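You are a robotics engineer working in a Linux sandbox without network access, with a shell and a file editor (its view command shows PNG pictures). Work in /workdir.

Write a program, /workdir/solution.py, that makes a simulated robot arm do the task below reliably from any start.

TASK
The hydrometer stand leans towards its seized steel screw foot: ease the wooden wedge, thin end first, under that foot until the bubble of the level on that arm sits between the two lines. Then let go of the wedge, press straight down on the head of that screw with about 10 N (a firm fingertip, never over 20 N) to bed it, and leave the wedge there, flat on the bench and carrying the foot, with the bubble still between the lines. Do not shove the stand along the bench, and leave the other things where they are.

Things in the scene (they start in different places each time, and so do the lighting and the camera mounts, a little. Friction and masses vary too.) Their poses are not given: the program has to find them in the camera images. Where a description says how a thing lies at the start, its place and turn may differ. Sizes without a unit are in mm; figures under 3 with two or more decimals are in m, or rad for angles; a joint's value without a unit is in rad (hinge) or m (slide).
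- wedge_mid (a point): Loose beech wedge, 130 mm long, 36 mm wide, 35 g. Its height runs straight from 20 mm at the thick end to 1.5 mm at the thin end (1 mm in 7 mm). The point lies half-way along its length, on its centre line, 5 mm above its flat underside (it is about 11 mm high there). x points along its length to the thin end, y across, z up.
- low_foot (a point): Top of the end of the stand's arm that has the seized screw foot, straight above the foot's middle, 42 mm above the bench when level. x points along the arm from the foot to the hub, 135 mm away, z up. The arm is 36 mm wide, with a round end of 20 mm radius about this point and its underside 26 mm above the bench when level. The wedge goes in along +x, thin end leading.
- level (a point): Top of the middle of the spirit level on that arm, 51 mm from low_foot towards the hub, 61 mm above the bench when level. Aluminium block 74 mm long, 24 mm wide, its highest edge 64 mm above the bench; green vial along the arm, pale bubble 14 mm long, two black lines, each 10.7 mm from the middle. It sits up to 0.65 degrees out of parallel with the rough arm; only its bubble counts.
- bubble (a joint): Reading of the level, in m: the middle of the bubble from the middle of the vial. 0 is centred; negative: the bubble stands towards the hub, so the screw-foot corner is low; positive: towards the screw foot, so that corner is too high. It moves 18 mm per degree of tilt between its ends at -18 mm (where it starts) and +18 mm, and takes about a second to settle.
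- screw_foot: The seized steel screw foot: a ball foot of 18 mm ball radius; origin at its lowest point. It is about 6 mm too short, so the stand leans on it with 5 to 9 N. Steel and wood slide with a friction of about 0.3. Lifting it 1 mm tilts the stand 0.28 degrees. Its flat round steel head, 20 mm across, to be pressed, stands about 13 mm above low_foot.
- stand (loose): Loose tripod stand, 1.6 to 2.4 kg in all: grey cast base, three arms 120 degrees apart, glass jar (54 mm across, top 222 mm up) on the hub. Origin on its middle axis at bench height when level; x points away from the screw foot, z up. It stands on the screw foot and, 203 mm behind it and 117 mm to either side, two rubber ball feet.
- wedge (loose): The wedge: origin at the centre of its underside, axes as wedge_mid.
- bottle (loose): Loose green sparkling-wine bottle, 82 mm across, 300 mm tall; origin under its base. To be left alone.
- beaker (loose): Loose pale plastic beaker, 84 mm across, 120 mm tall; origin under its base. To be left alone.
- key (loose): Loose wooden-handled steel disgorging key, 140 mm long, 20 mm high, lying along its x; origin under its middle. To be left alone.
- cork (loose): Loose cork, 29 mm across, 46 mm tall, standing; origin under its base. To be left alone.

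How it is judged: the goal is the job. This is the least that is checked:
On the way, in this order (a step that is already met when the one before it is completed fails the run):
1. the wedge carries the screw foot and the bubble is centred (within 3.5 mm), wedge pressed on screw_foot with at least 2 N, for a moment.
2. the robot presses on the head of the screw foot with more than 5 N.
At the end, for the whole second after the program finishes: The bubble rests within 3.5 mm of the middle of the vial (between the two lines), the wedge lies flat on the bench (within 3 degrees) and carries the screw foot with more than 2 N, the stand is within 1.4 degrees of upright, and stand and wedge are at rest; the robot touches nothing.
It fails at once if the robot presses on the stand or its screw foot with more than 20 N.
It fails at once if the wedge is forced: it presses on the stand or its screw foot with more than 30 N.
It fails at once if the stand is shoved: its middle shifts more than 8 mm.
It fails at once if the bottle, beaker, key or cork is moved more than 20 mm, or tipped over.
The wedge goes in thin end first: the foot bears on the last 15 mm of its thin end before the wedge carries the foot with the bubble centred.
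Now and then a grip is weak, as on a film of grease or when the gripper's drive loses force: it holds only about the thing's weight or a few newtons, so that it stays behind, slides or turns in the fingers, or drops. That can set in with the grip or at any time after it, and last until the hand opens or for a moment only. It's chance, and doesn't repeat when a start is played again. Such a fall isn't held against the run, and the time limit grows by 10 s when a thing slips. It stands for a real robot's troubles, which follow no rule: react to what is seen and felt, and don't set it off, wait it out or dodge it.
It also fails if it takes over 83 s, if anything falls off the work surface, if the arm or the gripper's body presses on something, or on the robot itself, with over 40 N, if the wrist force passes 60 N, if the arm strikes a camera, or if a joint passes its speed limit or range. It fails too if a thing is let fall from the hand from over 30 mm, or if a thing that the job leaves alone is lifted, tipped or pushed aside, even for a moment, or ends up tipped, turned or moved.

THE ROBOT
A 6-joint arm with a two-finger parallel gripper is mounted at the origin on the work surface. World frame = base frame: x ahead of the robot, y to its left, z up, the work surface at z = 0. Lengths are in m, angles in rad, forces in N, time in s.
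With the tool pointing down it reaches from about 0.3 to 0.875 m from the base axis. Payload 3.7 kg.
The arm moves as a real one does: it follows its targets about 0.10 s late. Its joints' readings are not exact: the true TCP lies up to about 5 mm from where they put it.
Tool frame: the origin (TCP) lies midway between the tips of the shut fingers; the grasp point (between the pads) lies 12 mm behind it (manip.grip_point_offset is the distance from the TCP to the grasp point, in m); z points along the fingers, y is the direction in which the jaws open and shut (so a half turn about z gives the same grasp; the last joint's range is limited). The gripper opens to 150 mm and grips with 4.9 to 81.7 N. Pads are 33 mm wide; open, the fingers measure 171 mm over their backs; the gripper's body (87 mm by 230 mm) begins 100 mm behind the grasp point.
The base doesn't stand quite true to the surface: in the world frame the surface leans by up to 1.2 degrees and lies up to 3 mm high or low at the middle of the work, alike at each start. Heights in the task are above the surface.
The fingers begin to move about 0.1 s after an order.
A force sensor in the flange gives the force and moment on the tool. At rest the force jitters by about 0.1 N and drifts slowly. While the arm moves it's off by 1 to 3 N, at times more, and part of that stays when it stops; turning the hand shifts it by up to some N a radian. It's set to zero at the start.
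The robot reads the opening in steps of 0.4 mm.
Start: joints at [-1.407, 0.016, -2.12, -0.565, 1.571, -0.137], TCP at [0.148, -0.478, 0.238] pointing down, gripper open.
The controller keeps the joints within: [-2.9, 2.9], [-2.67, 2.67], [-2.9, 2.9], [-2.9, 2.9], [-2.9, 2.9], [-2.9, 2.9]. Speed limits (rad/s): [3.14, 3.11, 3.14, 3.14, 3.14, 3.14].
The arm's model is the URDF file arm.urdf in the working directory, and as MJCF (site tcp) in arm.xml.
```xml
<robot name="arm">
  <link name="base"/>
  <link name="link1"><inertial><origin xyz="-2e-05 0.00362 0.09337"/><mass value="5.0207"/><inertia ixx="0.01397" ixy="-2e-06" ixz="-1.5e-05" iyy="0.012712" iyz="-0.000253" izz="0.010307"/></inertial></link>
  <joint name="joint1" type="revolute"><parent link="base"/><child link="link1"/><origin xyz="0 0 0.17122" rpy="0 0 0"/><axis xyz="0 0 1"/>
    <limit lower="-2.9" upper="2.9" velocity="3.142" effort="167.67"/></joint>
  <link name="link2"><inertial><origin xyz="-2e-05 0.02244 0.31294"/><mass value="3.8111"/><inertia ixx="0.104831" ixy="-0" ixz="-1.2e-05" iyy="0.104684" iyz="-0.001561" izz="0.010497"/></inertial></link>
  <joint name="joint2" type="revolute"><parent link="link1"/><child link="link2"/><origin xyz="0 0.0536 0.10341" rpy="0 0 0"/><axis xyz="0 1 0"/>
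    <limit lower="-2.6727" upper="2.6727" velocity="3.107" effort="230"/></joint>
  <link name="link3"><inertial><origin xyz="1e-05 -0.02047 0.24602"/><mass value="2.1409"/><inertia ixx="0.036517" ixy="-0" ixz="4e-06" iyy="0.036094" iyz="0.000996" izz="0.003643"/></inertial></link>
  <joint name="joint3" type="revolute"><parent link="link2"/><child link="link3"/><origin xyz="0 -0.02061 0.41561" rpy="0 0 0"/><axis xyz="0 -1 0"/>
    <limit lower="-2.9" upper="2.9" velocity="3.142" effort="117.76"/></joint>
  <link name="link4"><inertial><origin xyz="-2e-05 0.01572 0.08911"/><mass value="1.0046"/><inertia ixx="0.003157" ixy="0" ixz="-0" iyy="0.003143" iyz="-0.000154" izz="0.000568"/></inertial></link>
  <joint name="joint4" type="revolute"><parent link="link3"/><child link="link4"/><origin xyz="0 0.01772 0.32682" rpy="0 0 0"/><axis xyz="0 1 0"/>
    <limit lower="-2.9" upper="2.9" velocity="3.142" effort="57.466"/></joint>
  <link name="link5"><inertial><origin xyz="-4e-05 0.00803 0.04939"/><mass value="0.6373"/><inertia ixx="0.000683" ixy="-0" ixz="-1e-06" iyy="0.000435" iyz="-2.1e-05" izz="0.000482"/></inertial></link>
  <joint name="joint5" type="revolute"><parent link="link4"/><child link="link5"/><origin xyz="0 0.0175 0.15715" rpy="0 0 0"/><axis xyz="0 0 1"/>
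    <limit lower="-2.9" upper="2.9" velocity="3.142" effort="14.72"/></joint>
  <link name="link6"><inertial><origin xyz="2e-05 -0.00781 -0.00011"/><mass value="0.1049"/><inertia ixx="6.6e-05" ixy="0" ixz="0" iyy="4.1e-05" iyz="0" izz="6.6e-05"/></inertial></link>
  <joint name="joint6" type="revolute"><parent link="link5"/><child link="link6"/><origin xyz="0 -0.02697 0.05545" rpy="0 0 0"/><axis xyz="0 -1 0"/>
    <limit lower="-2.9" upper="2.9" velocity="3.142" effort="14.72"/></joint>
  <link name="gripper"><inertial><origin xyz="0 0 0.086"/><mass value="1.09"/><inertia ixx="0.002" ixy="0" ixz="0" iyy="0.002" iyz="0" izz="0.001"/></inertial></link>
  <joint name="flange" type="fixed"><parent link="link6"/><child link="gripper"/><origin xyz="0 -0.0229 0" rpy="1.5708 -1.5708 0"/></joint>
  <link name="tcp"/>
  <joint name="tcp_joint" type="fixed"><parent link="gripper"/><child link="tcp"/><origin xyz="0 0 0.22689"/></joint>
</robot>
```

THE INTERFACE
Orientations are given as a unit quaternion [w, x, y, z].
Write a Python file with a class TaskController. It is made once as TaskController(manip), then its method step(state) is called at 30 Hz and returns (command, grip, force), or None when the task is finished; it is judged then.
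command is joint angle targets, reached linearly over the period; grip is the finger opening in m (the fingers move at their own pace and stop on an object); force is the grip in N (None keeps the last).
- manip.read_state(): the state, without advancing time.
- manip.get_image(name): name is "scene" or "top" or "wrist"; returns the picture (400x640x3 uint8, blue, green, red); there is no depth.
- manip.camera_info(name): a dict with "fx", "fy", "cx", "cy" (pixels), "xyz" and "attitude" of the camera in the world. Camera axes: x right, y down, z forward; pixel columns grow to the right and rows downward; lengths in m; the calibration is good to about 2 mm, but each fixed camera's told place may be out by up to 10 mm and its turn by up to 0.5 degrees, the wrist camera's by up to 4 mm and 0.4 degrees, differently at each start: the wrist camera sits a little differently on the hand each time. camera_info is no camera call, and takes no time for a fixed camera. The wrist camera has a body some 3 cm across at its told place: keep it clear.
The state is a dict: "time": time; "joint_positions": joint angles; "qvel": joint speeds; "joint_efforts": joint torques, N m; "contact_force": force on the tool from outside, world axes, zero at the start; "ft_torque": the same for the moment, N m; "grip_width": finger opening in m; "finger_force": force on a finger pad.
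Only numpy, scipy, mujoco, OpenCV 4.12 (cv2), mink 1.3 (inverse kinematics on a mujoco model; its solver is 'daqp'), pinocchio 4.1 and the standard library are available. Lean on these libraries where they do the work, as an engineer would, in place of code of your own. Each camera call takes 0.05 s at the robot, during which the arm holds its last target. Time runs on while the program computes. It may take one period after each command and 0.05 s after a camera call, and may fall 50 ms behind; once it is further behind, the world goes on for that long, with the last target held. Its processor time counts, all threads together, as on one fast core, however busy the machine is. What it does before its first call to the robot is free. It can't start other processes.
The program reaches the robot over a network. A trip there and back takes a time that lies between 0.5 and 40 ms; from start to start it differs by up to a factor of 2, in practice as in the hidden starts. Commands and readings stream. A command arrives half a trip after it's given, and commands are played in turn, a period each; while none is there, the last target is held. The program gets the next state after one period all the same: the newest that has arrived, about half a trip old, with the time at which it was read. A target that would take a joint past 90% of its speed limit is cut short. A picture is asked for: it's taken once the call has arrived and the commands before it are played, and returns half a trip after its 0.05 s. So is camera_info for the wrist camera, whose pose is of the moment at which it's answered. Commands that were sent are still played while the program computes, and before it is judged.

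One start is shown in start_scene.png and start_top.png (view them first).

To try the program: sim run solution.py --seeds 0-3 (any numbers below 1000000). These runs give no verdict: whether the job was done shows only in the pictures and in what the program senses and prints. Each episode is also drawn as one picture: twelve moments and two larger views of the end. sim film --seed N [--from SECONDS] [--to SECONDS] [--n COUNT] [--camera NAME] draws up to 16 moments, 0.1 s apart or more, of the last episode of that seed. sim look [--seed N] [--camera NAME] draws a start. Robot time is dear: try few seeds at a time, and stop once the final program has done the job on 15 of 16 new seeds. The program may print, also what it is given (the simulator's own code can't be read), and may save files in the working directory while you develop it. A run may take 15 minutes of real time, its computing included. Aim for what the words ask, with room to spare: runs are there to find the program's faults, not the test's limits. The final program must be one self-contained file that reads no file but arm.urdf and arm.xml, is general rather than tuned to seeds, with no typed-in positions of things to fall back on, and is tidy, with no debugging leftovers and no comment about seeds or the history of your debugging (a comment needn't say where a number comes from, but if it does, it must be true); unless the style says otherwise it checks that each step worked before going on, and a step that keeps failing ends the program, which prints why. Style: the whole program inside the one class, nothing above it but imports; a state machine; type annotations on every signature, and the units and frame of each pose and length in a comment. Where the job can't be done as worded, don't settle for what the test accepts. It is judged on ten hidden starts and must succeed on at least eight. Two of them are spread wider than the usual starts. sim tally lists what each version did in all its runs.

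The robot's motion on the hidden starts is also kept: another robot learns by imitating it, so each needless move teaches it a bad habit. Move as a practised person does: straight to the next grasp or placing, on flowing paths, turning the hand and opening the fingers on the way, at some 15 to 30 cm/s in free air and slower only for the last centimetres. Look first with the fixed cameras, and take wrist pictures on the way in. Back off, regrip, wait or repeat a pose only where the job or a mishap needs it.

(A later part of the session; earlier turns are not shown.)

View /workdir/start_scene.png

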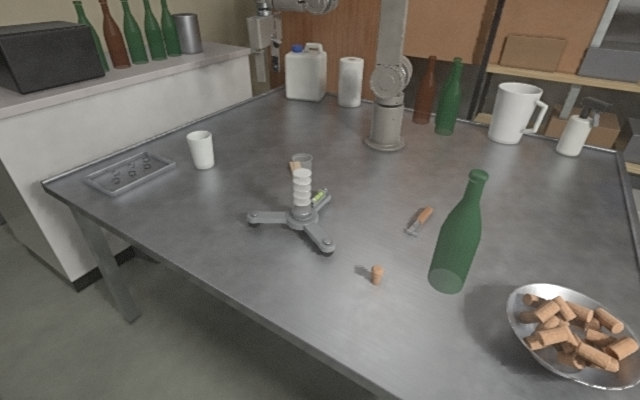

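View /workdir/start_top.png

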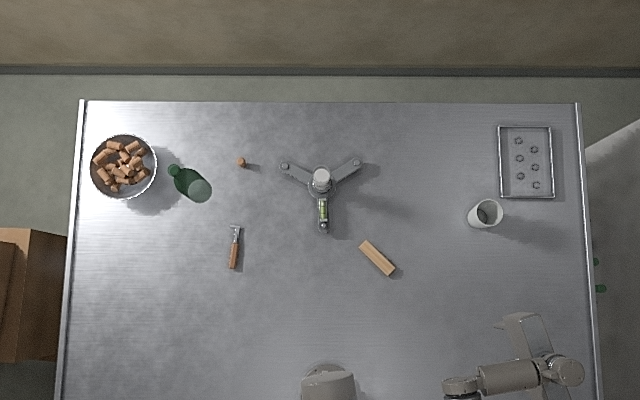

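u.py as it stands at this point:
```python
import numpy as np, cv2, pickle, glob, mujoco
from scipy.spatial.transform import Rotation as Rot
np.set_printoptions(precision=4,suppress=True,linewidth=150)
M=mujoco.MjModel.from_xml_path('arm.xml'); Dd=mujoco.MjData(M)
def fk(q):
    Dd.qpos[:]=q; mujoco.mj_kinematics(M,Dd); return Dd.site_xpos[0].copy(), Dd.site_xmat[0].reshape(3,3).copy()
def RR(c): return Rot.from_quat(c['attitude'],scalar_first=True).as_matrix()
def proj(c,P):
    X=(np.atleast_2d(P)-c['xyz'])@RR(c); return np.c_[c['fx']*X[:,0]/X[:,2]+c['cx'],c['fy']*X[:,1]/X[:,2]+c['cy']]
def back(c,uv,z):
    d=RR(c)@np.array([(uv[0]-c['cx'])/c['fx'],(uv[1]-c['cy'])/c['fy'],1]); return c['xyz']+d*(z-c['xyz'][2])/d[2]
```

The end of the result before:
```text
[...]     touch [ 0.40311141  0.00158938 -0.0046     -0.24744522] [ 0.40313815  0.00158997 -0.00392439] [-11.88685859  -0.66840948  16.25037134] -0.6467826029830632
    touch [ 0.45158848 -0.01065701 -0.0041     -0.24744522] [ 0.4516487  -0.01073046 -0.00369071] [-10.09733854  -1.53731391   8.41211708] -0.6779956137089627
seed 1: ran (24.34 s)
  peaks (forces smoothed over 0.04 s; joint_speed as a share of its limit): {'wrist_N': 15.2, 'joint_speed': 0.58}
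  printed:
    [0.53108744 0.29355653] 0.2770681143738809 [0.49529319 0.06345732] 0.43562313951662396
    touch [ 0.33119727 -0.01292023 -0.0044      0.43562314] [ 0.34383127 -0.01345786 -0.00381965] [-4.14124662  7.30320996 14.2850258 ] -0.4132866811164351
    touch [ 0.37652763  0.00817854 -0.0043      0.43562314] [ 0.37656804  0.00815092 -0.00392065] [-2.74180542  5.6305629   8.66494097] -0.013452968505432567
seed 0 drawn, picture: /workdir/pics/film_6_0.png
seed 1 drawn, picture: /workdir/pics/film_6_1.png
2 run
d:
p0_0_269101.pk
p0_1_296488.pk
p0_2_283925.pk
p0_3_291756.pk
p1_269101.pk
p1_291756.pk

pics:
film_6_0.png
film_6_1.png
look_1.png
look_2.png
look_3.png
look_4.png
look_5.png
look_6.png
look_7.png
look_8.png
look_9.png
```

```bash
cd /workdir; python3 -c "
from u import *
for k,f in enumerate(['d/p1_291756.pk','d/p1_269101.pk']):
    log,pics=pickle.load(open(f,'rb'))
    I=[p[1] for p in pics[1:]]; I+= [I[0]*0]*(12-len(I))
    cv2.imwrite(f'm{k}.png',np.vstack([np.hstack(I[j*3:j*3+3]) for j in range(4)]))
    L=np.array(log); 
    if k==0:
      np.set_printoptions(precision=2)
      i=np.argmax(L[:,10]>4)
      for r in L[i-12:i+40]: print(round(r[0],2),r[[1,3,5,7]]*1000,r[8:11])
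"
```

View /workdir/m0.png

View /workdir/m1.png

View /workdir/pics/film_6_0.png

```text
10.3 [403.11  -2.4  403.12  -1.53] [-4.66 -1.93  0.54]
10.33 [403.11  -2.6  403.09  -1.75] [-4.67 -1.61  0.22]
10.37 [403.11  -2.8  403.12  -1.94] [-5.29 -1.77  0.63]
10.4 [403.11  -3.   403.13  -2.14] [-5.02 -1.3   0.36]
10.43 [403.11  -3.2  403.12  -2.34] [-4.77 -1.67  0.06]
10.47 [403.11  -3.4  403.15  -2.52] [-4.5  -0.92  0.38]
10.5 [403.11  -3.6  403.1   -2.75] [-4.9  -1.03  0.43]
10.53 [403.11  -3.8  403.12  -2.94] [-5.01 -1.25  0.09]
10.57 [403.11  -4.   403.12  -3.15] [-5.17 -1.62  0.28]
10.6 [403.11  -4.2  403.12  -3.34] [-4.6  -1.3   0.75]
10.63 [403.11  -4.4  403.12  -3.54] [-4.74 -1.71  0.67]
10.67 [403.11  -4.6  403.12  -3.75] [-4.46 -1.56  0.67]
10.7 [403.11  -4.6  403.14  -3.89] [-7.92 -0.77  8.2 ]
10.73 [403.11  -4.6  403.13  -3.93] [-12.14  -0.64  13.56]
10.77 [403.11  -4.6  403.12  -3.93] [-10.8   -0.62  14.04]
10.8 [403.11  -4.6  403.14  -3.94] [-12.48  -0.61  16.95]
10.83 [403.11  -4.6  403.12  -3.93] [-12.21  -0.8   16.91]
10.87 [403.11  -4.6  403.14  -3.91] [-11.85  -0.64  16.4 ]
10.9 [403.11  -4.6  403.13  -3.93] [-11.95  -0.48  16.45]
10.93 [403.11  -4.6  403.17  -3.91] [-11.9   -0.81  16.09]
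10.97 [403.11  -4.6  403.15  -3.92] [-12.18  -0.58  16.35]
11.0 [403.11  -4.6  403.13  -3.92] [-11.75  -0.58  15.97]
11.03 [403.11  -4.6  403.13  -3.93] [-12.16  -0.76  16.31]
11.07 [403.11  -4.6  403.11  -3.93] [-12.02  -0.46  16.15]
11.1 [403.11  -4.6  403.12  -3.94] [-12.01  -0.93  16.3 ]
11.13 [403.11  -4.6  403.15  -3.91] [-11.86  -1.06  16.02]
11.17 [403.11  -4.6  403.13  -3.92] [-12.32  -0.7   16.29]
11.2 [403.73  -4.39 403.14  -3.92] [-11.89  -0.67  16.25]
11.23 [405.47  -3.79 403.13  -3.93] [-11.89  -0.44  16.09]
11.27 [408.15  -2.87 403.13  -3.93] [-12.05  -0.57  16.15]
11.3 [411.61  -1.69 403.11  -3.94] [-13.61  -0.56  20.32]
11.33 [415.68  -0.3  403.18  -3.96] [-24.08   1.22  36.68]
11.37 [420.18   1.24 403.27  -3.98] [-32.95   3.74  46.47]
11.4 [424.93   2.87 404.19  -3.91] [-18.53   1.93  20.78]
11.43 [429.77   4.53 406.63  -3.64] [-6.37 -0.87 -1.64]
11.47 [434.52   6.16 410.63  -2.86] [-6.99 -1.28 -2.18]
11.5 [439.02   7.7  415.64  -1.41] [-5.86 -1.36 -1.81]
11.53 [443.09   9.09 421.04   0.41] [-5.62 -1.68 -0.15]
11.57 [446.55  10.27 426.42   2.38] [-5.41 -1.26 -1.01]
11.6 [449.23  11.19 431.61   4.36] [-6.06 -1.68  0.07]
11.63 [450.97  11.79 436.54   6.29] [-5.39 -2.23  0.86]
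11.67 [451.59  12.   441.06   8.05] [-4.93 -2.24 -0.2 ]
11.7 [451.59  12.   445.     9.62] [-4.7  -1.85 -0.22]
11.73 [451.59  12.   448.19  10.88] [-3.92 -2.39  0.09]
11.77 [451.59  12.   450.53  11.85] [-4.57 -1.83 -0.16]
11.8 [451.59  12.   451.77  12.32] [-3.83 -1.22  0.05]
11.83 [451.59  12.   451.97  12.3 ] [-4.69 -1.44 -0.56]
11.87 [451.59  12.   451.6   11.99] [-5.87 -1.43 -0.94]
11.9 [451.59  12.   451.22  11.7 ] [-4.25 -1.59 -0.62]
11.93 [451.59  12.   451.04  11.55] [-4.2  -1.29 -0.28]
11.97 [451.59  12.   450.93  11.47] [-4.62 -1.07 -0.54]
12.0 [451.59  12.   450.86  11.43] [-4.61 -1.42 -0.44]
```

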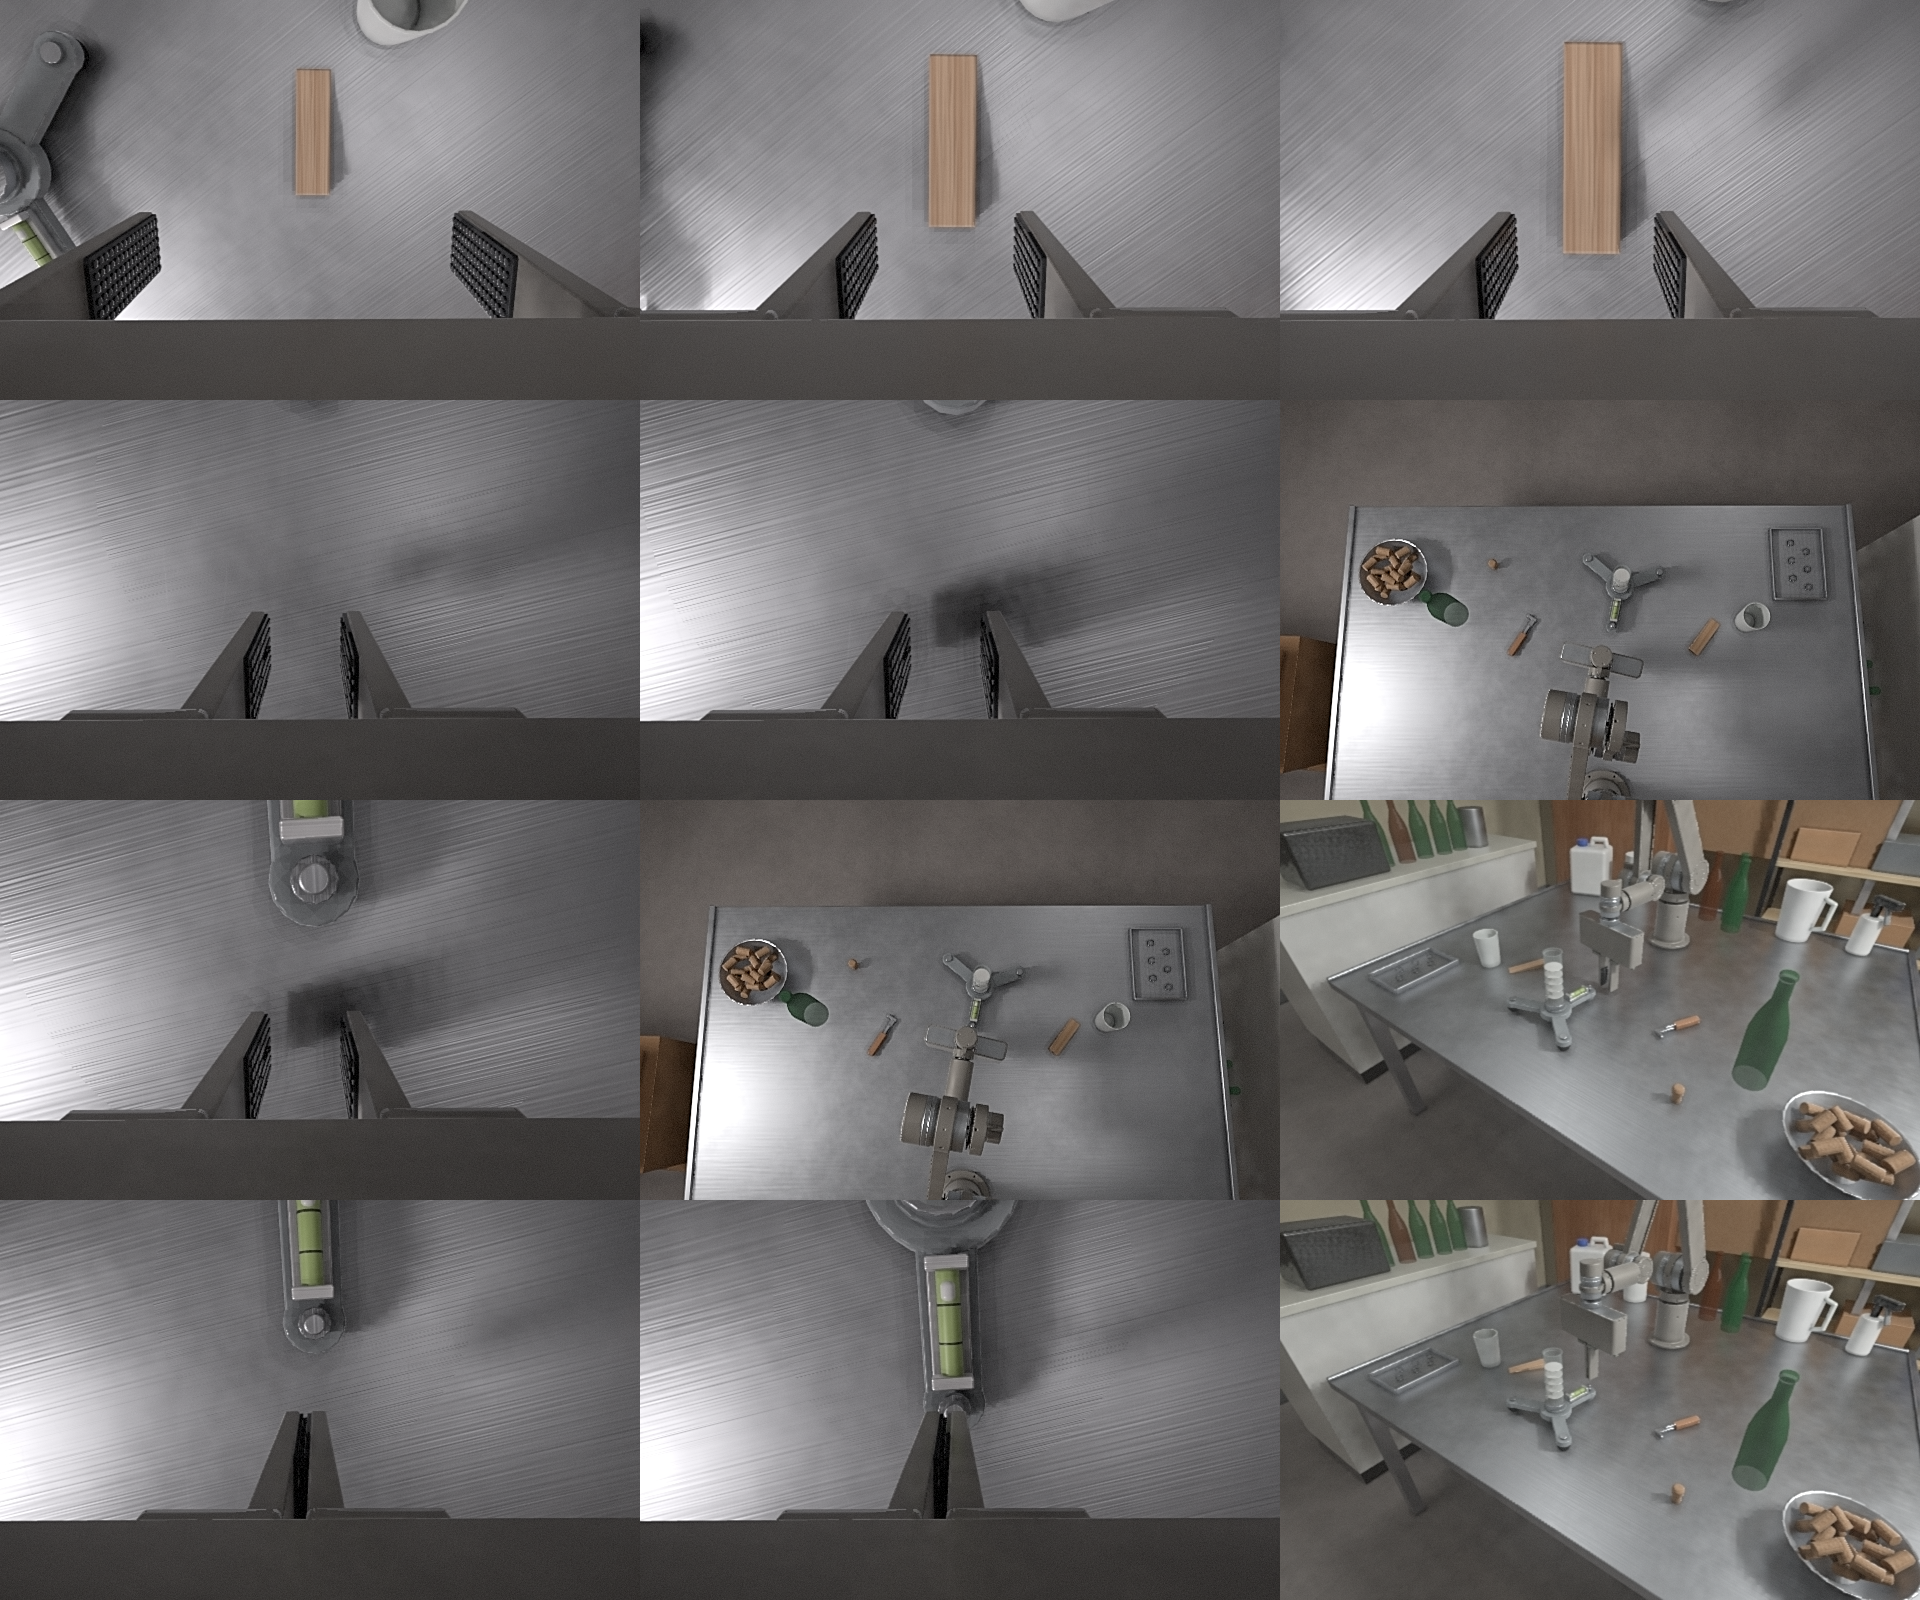

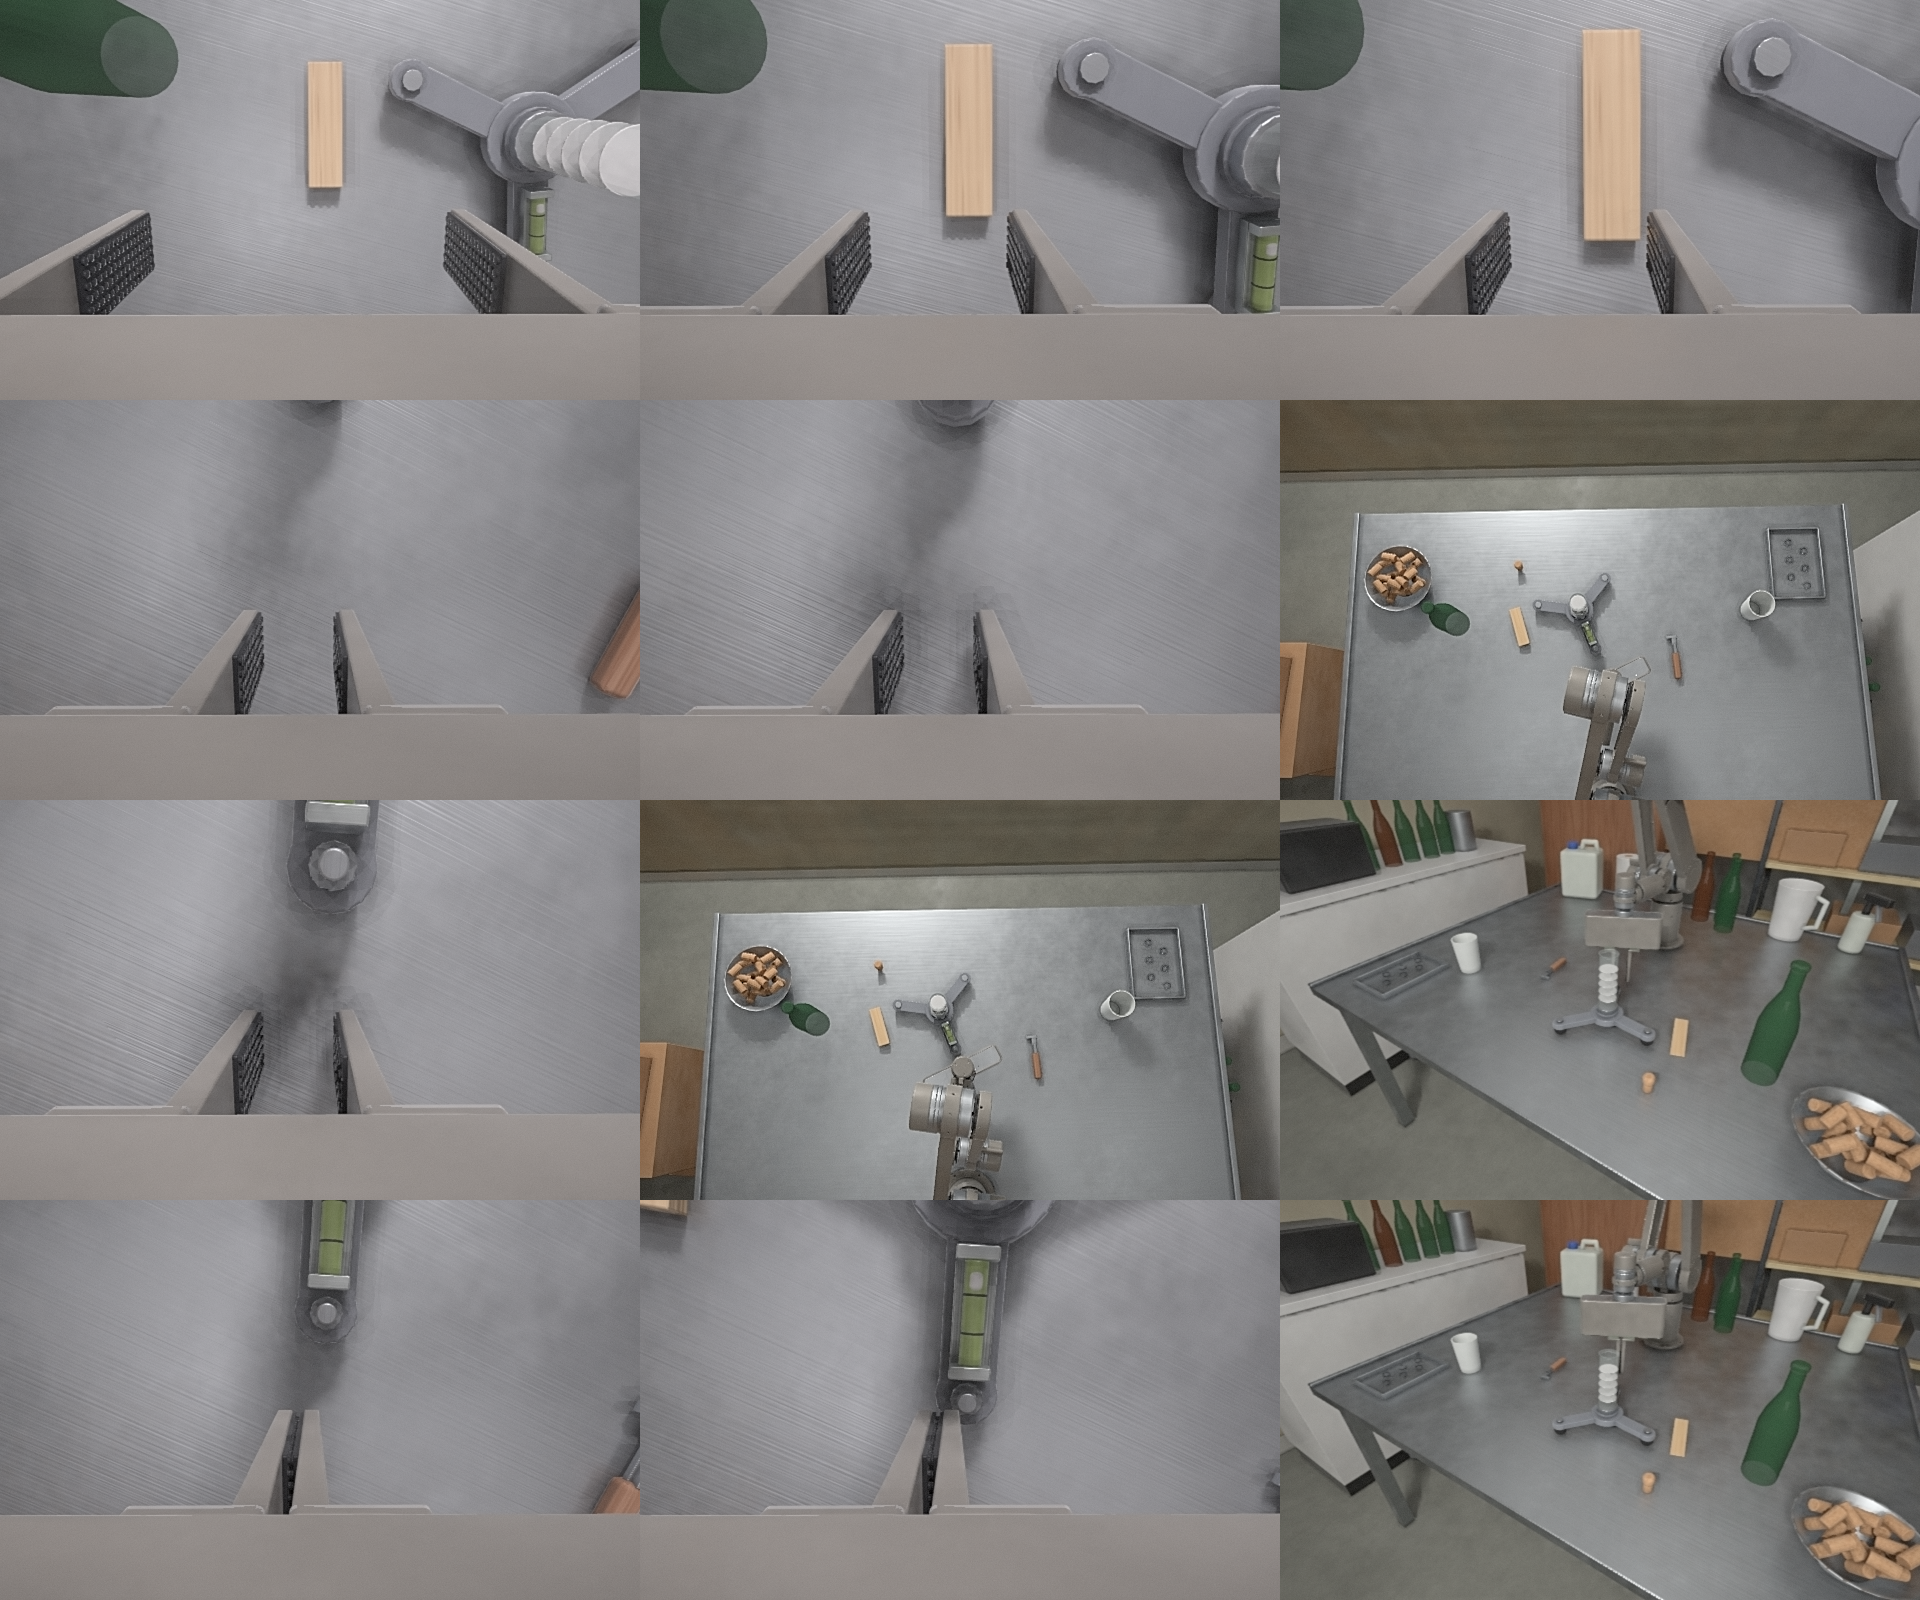

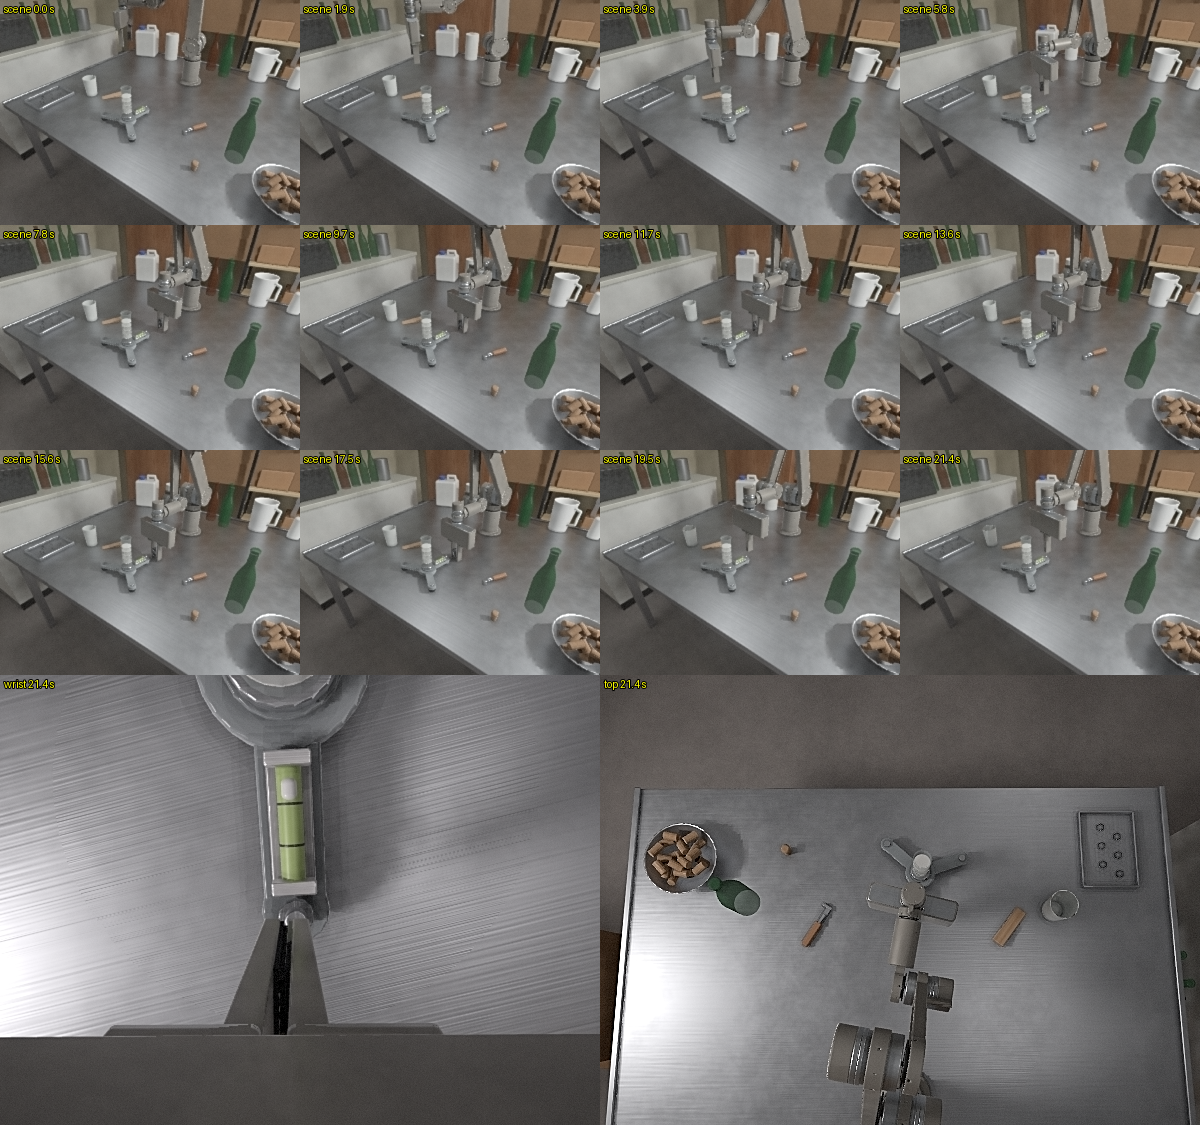

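```bash
cd /workdir; seq 60 259 | while read s; do f=$(sim look --seed $s --camera top | awk '{print $2}'); mv $f L/top_$s.png; done
cat > t2.py <<'E'
from u import *
from scipy.optimize import least_squares
def Rh(y,p): return Rot.from_euler('ZY',[y,-p]).as_matrix()@np.diag([1,-1,-1.])
for tilt in (0,-5,-10,-15):
  for r in (.29,.31,.33,.35,.37):
    R=Rh(0,np.radians(tilt))
    def res(q):
        p,Q=fk(q); return np.r_[p-[r,0,0],Rot.from_matrix(R.T@Q).as_rotvec()]
    q=least_squares(res,[0,0,-2.5,-1,1.57,0]).x
    fk(q); print(tilt,r,q,Dd.xpos[3],Dd.xpos[4])
D=pickle.load(open('d/p0_3_291756.pk','rb')); c=D['top'][1]
ref=cv2.imread('L/top_0.png',0); tpl=ref[198:234,454:492]
O=[]
for s in range(260):
    im=cv2.imread(f'L/top_{s}.png')
    b,g,r=cv2.split(np.log(cv2.GaussianBlur(im.astype(np.float32)+8,(0,0),.8)))
    gb=g-b; rg=r-g; gb-=np.median(gb[130:300,150:500]); rg-=np.median(rg[130:300,150:500])
    def blob(m,z,y0=170,x0=185):
        m[:y0]=0;m[320:]=0;m[:,:x0]=0;m[:,470:]=0
        n,l,st,ce=cv2.connectedComponentsWithStats(m.astype(np.uint8)); i=1+st[1:,4].argmax()
        P=np.array([back(c,u,z)[:2] for u in np.argwhere(l==i)[:,::-1]]); d=np.linalg.svd(P-P.mean(0))[2][0]; d*=np.sign(d[0]); return P.mean(0),d,np.arctan2(d[1],d[0])
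    w,wd,wy=blob((gb+rg>.2)&(rg>.05),.01); v,vd,vy=blob((gb>.15)&(rg<0),.055,x0=240)
    m=cv2.matchTemplate(cv2.cvtColor(im,cv2.COLOR_BGR2GRAY)[160:260,410:520],tpl,cv2.TM_CCOEFF_NORMED); y,x=np.unravel_index(m.argmax(),m.shape)
    bk=back(c,(410+x+21,160+y+17),.12)[:2]
    m=(rg<-.12); m[:150]=0; m[260:]=0; m[:,:130]=0; m[:,245:]=0; P=np.argwhere(m)[:,::-1]; e=P[np.argsort(P@[.85,.5])[-8:]].mean(0)-12*np.array([.85,.5]); bo=back(c,e,0)[:2]
    G=w-.045*wd; n=np.array([-wd[1],wd[0]])
    def cl(p,r): d=np.abs([(p-G)@wd,(p-G)@n])-[.0435,.115]; return np.linalg.norm(np.maximum(d,0))+min(d.max(),0)-r
    f=v-.051*vd
    O.append([s,*f,vy,*w,wy,np.linalg.norm(f-.135*vd),np.linalg.norm(G),cl(bk,.042),cl(bo,.041),cl(v+.084*vd,.027),np.linalg.norm(G-f)])
O=np.array(O)
for k,nm in enumerate('s fx fy fyaw wx wy wyaw rpre rgrasp beaker bottle jar gripfoot'.split()):
    i=np.argsort(O[:,k]); print(nm,np.percentile(O[:,k],[0,2,10,50,90,98,100]),O[i[:6],0],O[i[:6],k])
E
python3 t2.py
```

```text
0 0.29 [-0.2227  1.5266 -3.1416 -3.0924  1.5697 -0.2227] [ 0.4122 -0.0595  0.293 ] [0.0977 0.0299 0.2786]
0 0.31 [-0.2218  1.6819 -3.1785 -3.2896  1.5708 -0.2219] [ 0.4102 -0.0587  0.2286] [0.0988 0.0297 0.2768]
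0 0.33 [-0.2082  2.103  -3.3194 -3.8516  1.5708 -0.2082] [ 0.3572 -0.0417  0.0637] [0.1184 0.0268 0.2768]
0 0.35 [-0.1961  0.8532 -2.8806 -2.163   1.5708 -0.1961] [ 0.3135 -0.0287  0.5479] [0.1381 0.0243 0.2768]
0 0.37 [-0.1854  0.7707 -2.8084 -2.0083  1.5708 -0.1854] [ 0.2907 -0.021   0.5728] [0.1578 0.022  0.2768]
-5 0.29 [-0.2189  1.73   -3.2457 -3.3197  1.5519 -0.2181] [ 0.4077 -0.0569  0.2087] [0.1035 0.0289 0.2938]
-5 0.31 [-0.2056  0.7949 -2.9351 -2.0738  1.553  -0.2048] [ 0.2971 -0.0283  0.5657] [0.1232 0.0261 0.2938]
-5 0.33 [-0.1938  0.6974 -2.8574 -1.8984  1.554  -0.1931] [ 0.2683 -0.019   0.5932] [0.1429 0.0236 0.2939]
-5 0.35 [-0.1833  0.6434 -2.7877 -1.7745  1.5549 -0.1827] [ 0.2512 -0.013   0.6072] [0.1627 0.0214 0.2939]
-5 0.37 [-0.1739  0.6123 -2.7218 -1.6773  1.5557 -0.1733] [ 0.241  -0.0088  0.6147] [0.1825 0.0194 0.294 ]
-10 0.29 [-0.2032  0.621  -2.8973 -1.7765  1.5357 -0.2002] [ 0.2435 -0.0165  0.6126] [0.1293 0.0251 0.3087]
-10 0.31 [-0.1917  0.5656 -2.8256 -1.649   1.5377 -0.1888] [ 0.225  -0.01    0.6255] [0.1491 0.0227 0.3088]
-10 0.33 [-0.1814  0.5365 -2.7588 -1.5528  1.5395 -0.1787] [ 0.2149 -0.0059  0.6319] [0.1689 0.0206 0.3089]
-10 0.35 [-0.1722  0.5223 -2.6947 -1.4742  1.541  -0.1696] [ 0.2099 -0.003   0.6348] [0.1887 0.0187 0.3089]
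-10 0.37 [-0.1639  0.5176 -2.6321 -1.4066  1.5425 -0.1614] [ 0.2083 -0.001   0.6358] [0.2086 0.0169 0.309 ]
-15 0.29 [-0.1898  0.4646 -2.7895 -1.426   1.522  -0.1834] [ 0.1891 -0.0027  0.6462] [0.1564 0.0216 0.3214]
-15 0.31 [-0.1797  0.4542 -2.7254 -1.351   1.5245 -0.1737] [ 0.1853 -0.0001  0.6481] [0.1762 0.0195 0.3215]
-15 0.33 [-0.1707  0.453  -2.6631 -1.2871  1.5268 -0.165 ] [0.1849 0.0016 0.6483] [0.1961 0.0177 0.3216]
-15 0.35 [-0.1625  0.458  -2.6016 -1.2303  1.5289 -0.157 ] [0.1867 0.0028 0.6474] [0.216  0.016  0.3217]
-15 0.37 [-0.1551  0.4675 -2.5405 -1.1784  1.5308 -0.1499] [0.1901 0.0037 0.6456] [0.2359 0.0145 0.3217]
s [  0.     5.18  25.9  129.5  233.1  253.82 259.  ] [0. 1. 2. 3. 4. 5.] [0. 1. 2. 3. 4. 5.]
fx [0.4141 0.4382 0.46   0.5213 0.5746 0.5949 0.6102] [182.  58. 156. 209. 188. 221.] [0.4141 0.4291 0.4314 0.433  0.4347 0.4379]
fy [-0.2057 -0.1713 -0.1125 -0.0037  0.0961  0.1545  0.2284] [220.  44.  25.  31. 236. 114.] [-0.2057 -0.2044 -0.1802 -0.1772 -0.1756 -0.1722]
fyaw [-0.7889 -0.642  -0.4462 -0.062   0.3685  0.5268  0.7495] [ 15. 192.  52. 199. 144.  79.] [-0.7889 -0.7552 -0.7231 -0.7181 -0.7027 -0.646 ]
wx [0.327  0.3692 0.3994 0.4898 0.5837 0.6008 0.6355] [117.  39.  16. 120.  36.  99.] [0.327  0.3546 0.355  0.3601 0.3657 0.3692]
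wy [-0.4222 -0.38   -0.3439 -0.0085  0.3308  0.3596  0.39  ] [131. 137.  72.  83. 144.  56.] [-0.4222 -0.3987 -0.3981 -0.3955 -0.3825 -0.3807]
wyaw [-1.0732 -0.7281 -0.5481  0.0021  0.5983  0.7638  0.9123] [179. 147. 230. 195.   9.  40.] [-1.0732 -0.863  -0.861  -0.8373 -0.798  -0.7282]
rpre [0.3003 0.3194 0.3362 0.4015 0.4657 0.4947 0.521 ] [188.  58. 182. 156.  86. 202.] [0.3003 0.3069 0.3118 0.3122 0.3142 0.3189]
rgrasp [0.3901 0.4149 0.4439 0.5251 0.6213 0.6599 0.6973] [108. 182. 206. 245.  54.  44.] [0.3901 0.3997 0.4039 0.4095 0.4105 0.4147]
beaker [-0.0595 -0.0079  0.0674  0.3577  0.6761  0.7259  0.7582] [131.  56.  94. 166.  72. 234.] [-0.0595 -0.0562 -0.0332 -0.0171 -0.0113 -0.0084]
bottle [nan nan nan nan nan nan nan] [219.  22. 207. 204. 258. 197.] [0.0018 0.0149 0.0356 0.0394 0.0472 0.0483]
jar [-0.0076  0.0546  0.1053  0.2155  0.3386  0.385   0.4345] [ 65.  73. 118. 170.  67.   1.] [-0.0076 -0.0017  0.0291  0.0296  0.0534  0.0542]
gripfoot [0.0678 0.0998 0.1606 0.2896 0.4138 0.4656 0.5085] [ 65.  67. 143.  73. 164.  28.] [0.0678 0.0769 0.0839 0.092  0.0949 0.0997]
/workdir/t2.py:25: RuntimeWarning: Mean of empty slice.
  m=(rg<-.12); m[:150]=0; m[260:]=0; m[:,:130]=0; m[:,245:]=0; P=np.argwhere(m)[:,::-1]; e=P[np.argsort(P@[.85,.5])[-8:]].mean(0)-12*np.array([.85,.5]); bo=back(c,e,0)[:2]
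numpy/_core/_methods.py:136: RuntimeWarning: invalid value encountered in divide
  ret = um.true_divide(
```

```bash
cd /workdir; python3 -c "
import cv2,numpy as np
S=[131,56,94,166,72,234,219,22,65,73,118,67,188,182,179,143]
I=[cv2.putText(cv2.resize(cv2.imread(f'L/top_{i}.png')[120:320,140:530],None,fx=1.3,fy=1.3),str(i),(5,20),0,.7,(0,255,255),2) for i in S]
cv2.imwrite('m.png',np.vstack([np.hstack(I[k*4:k*4+4]) for k in range(4)]))"
```

View /workdir/m.png

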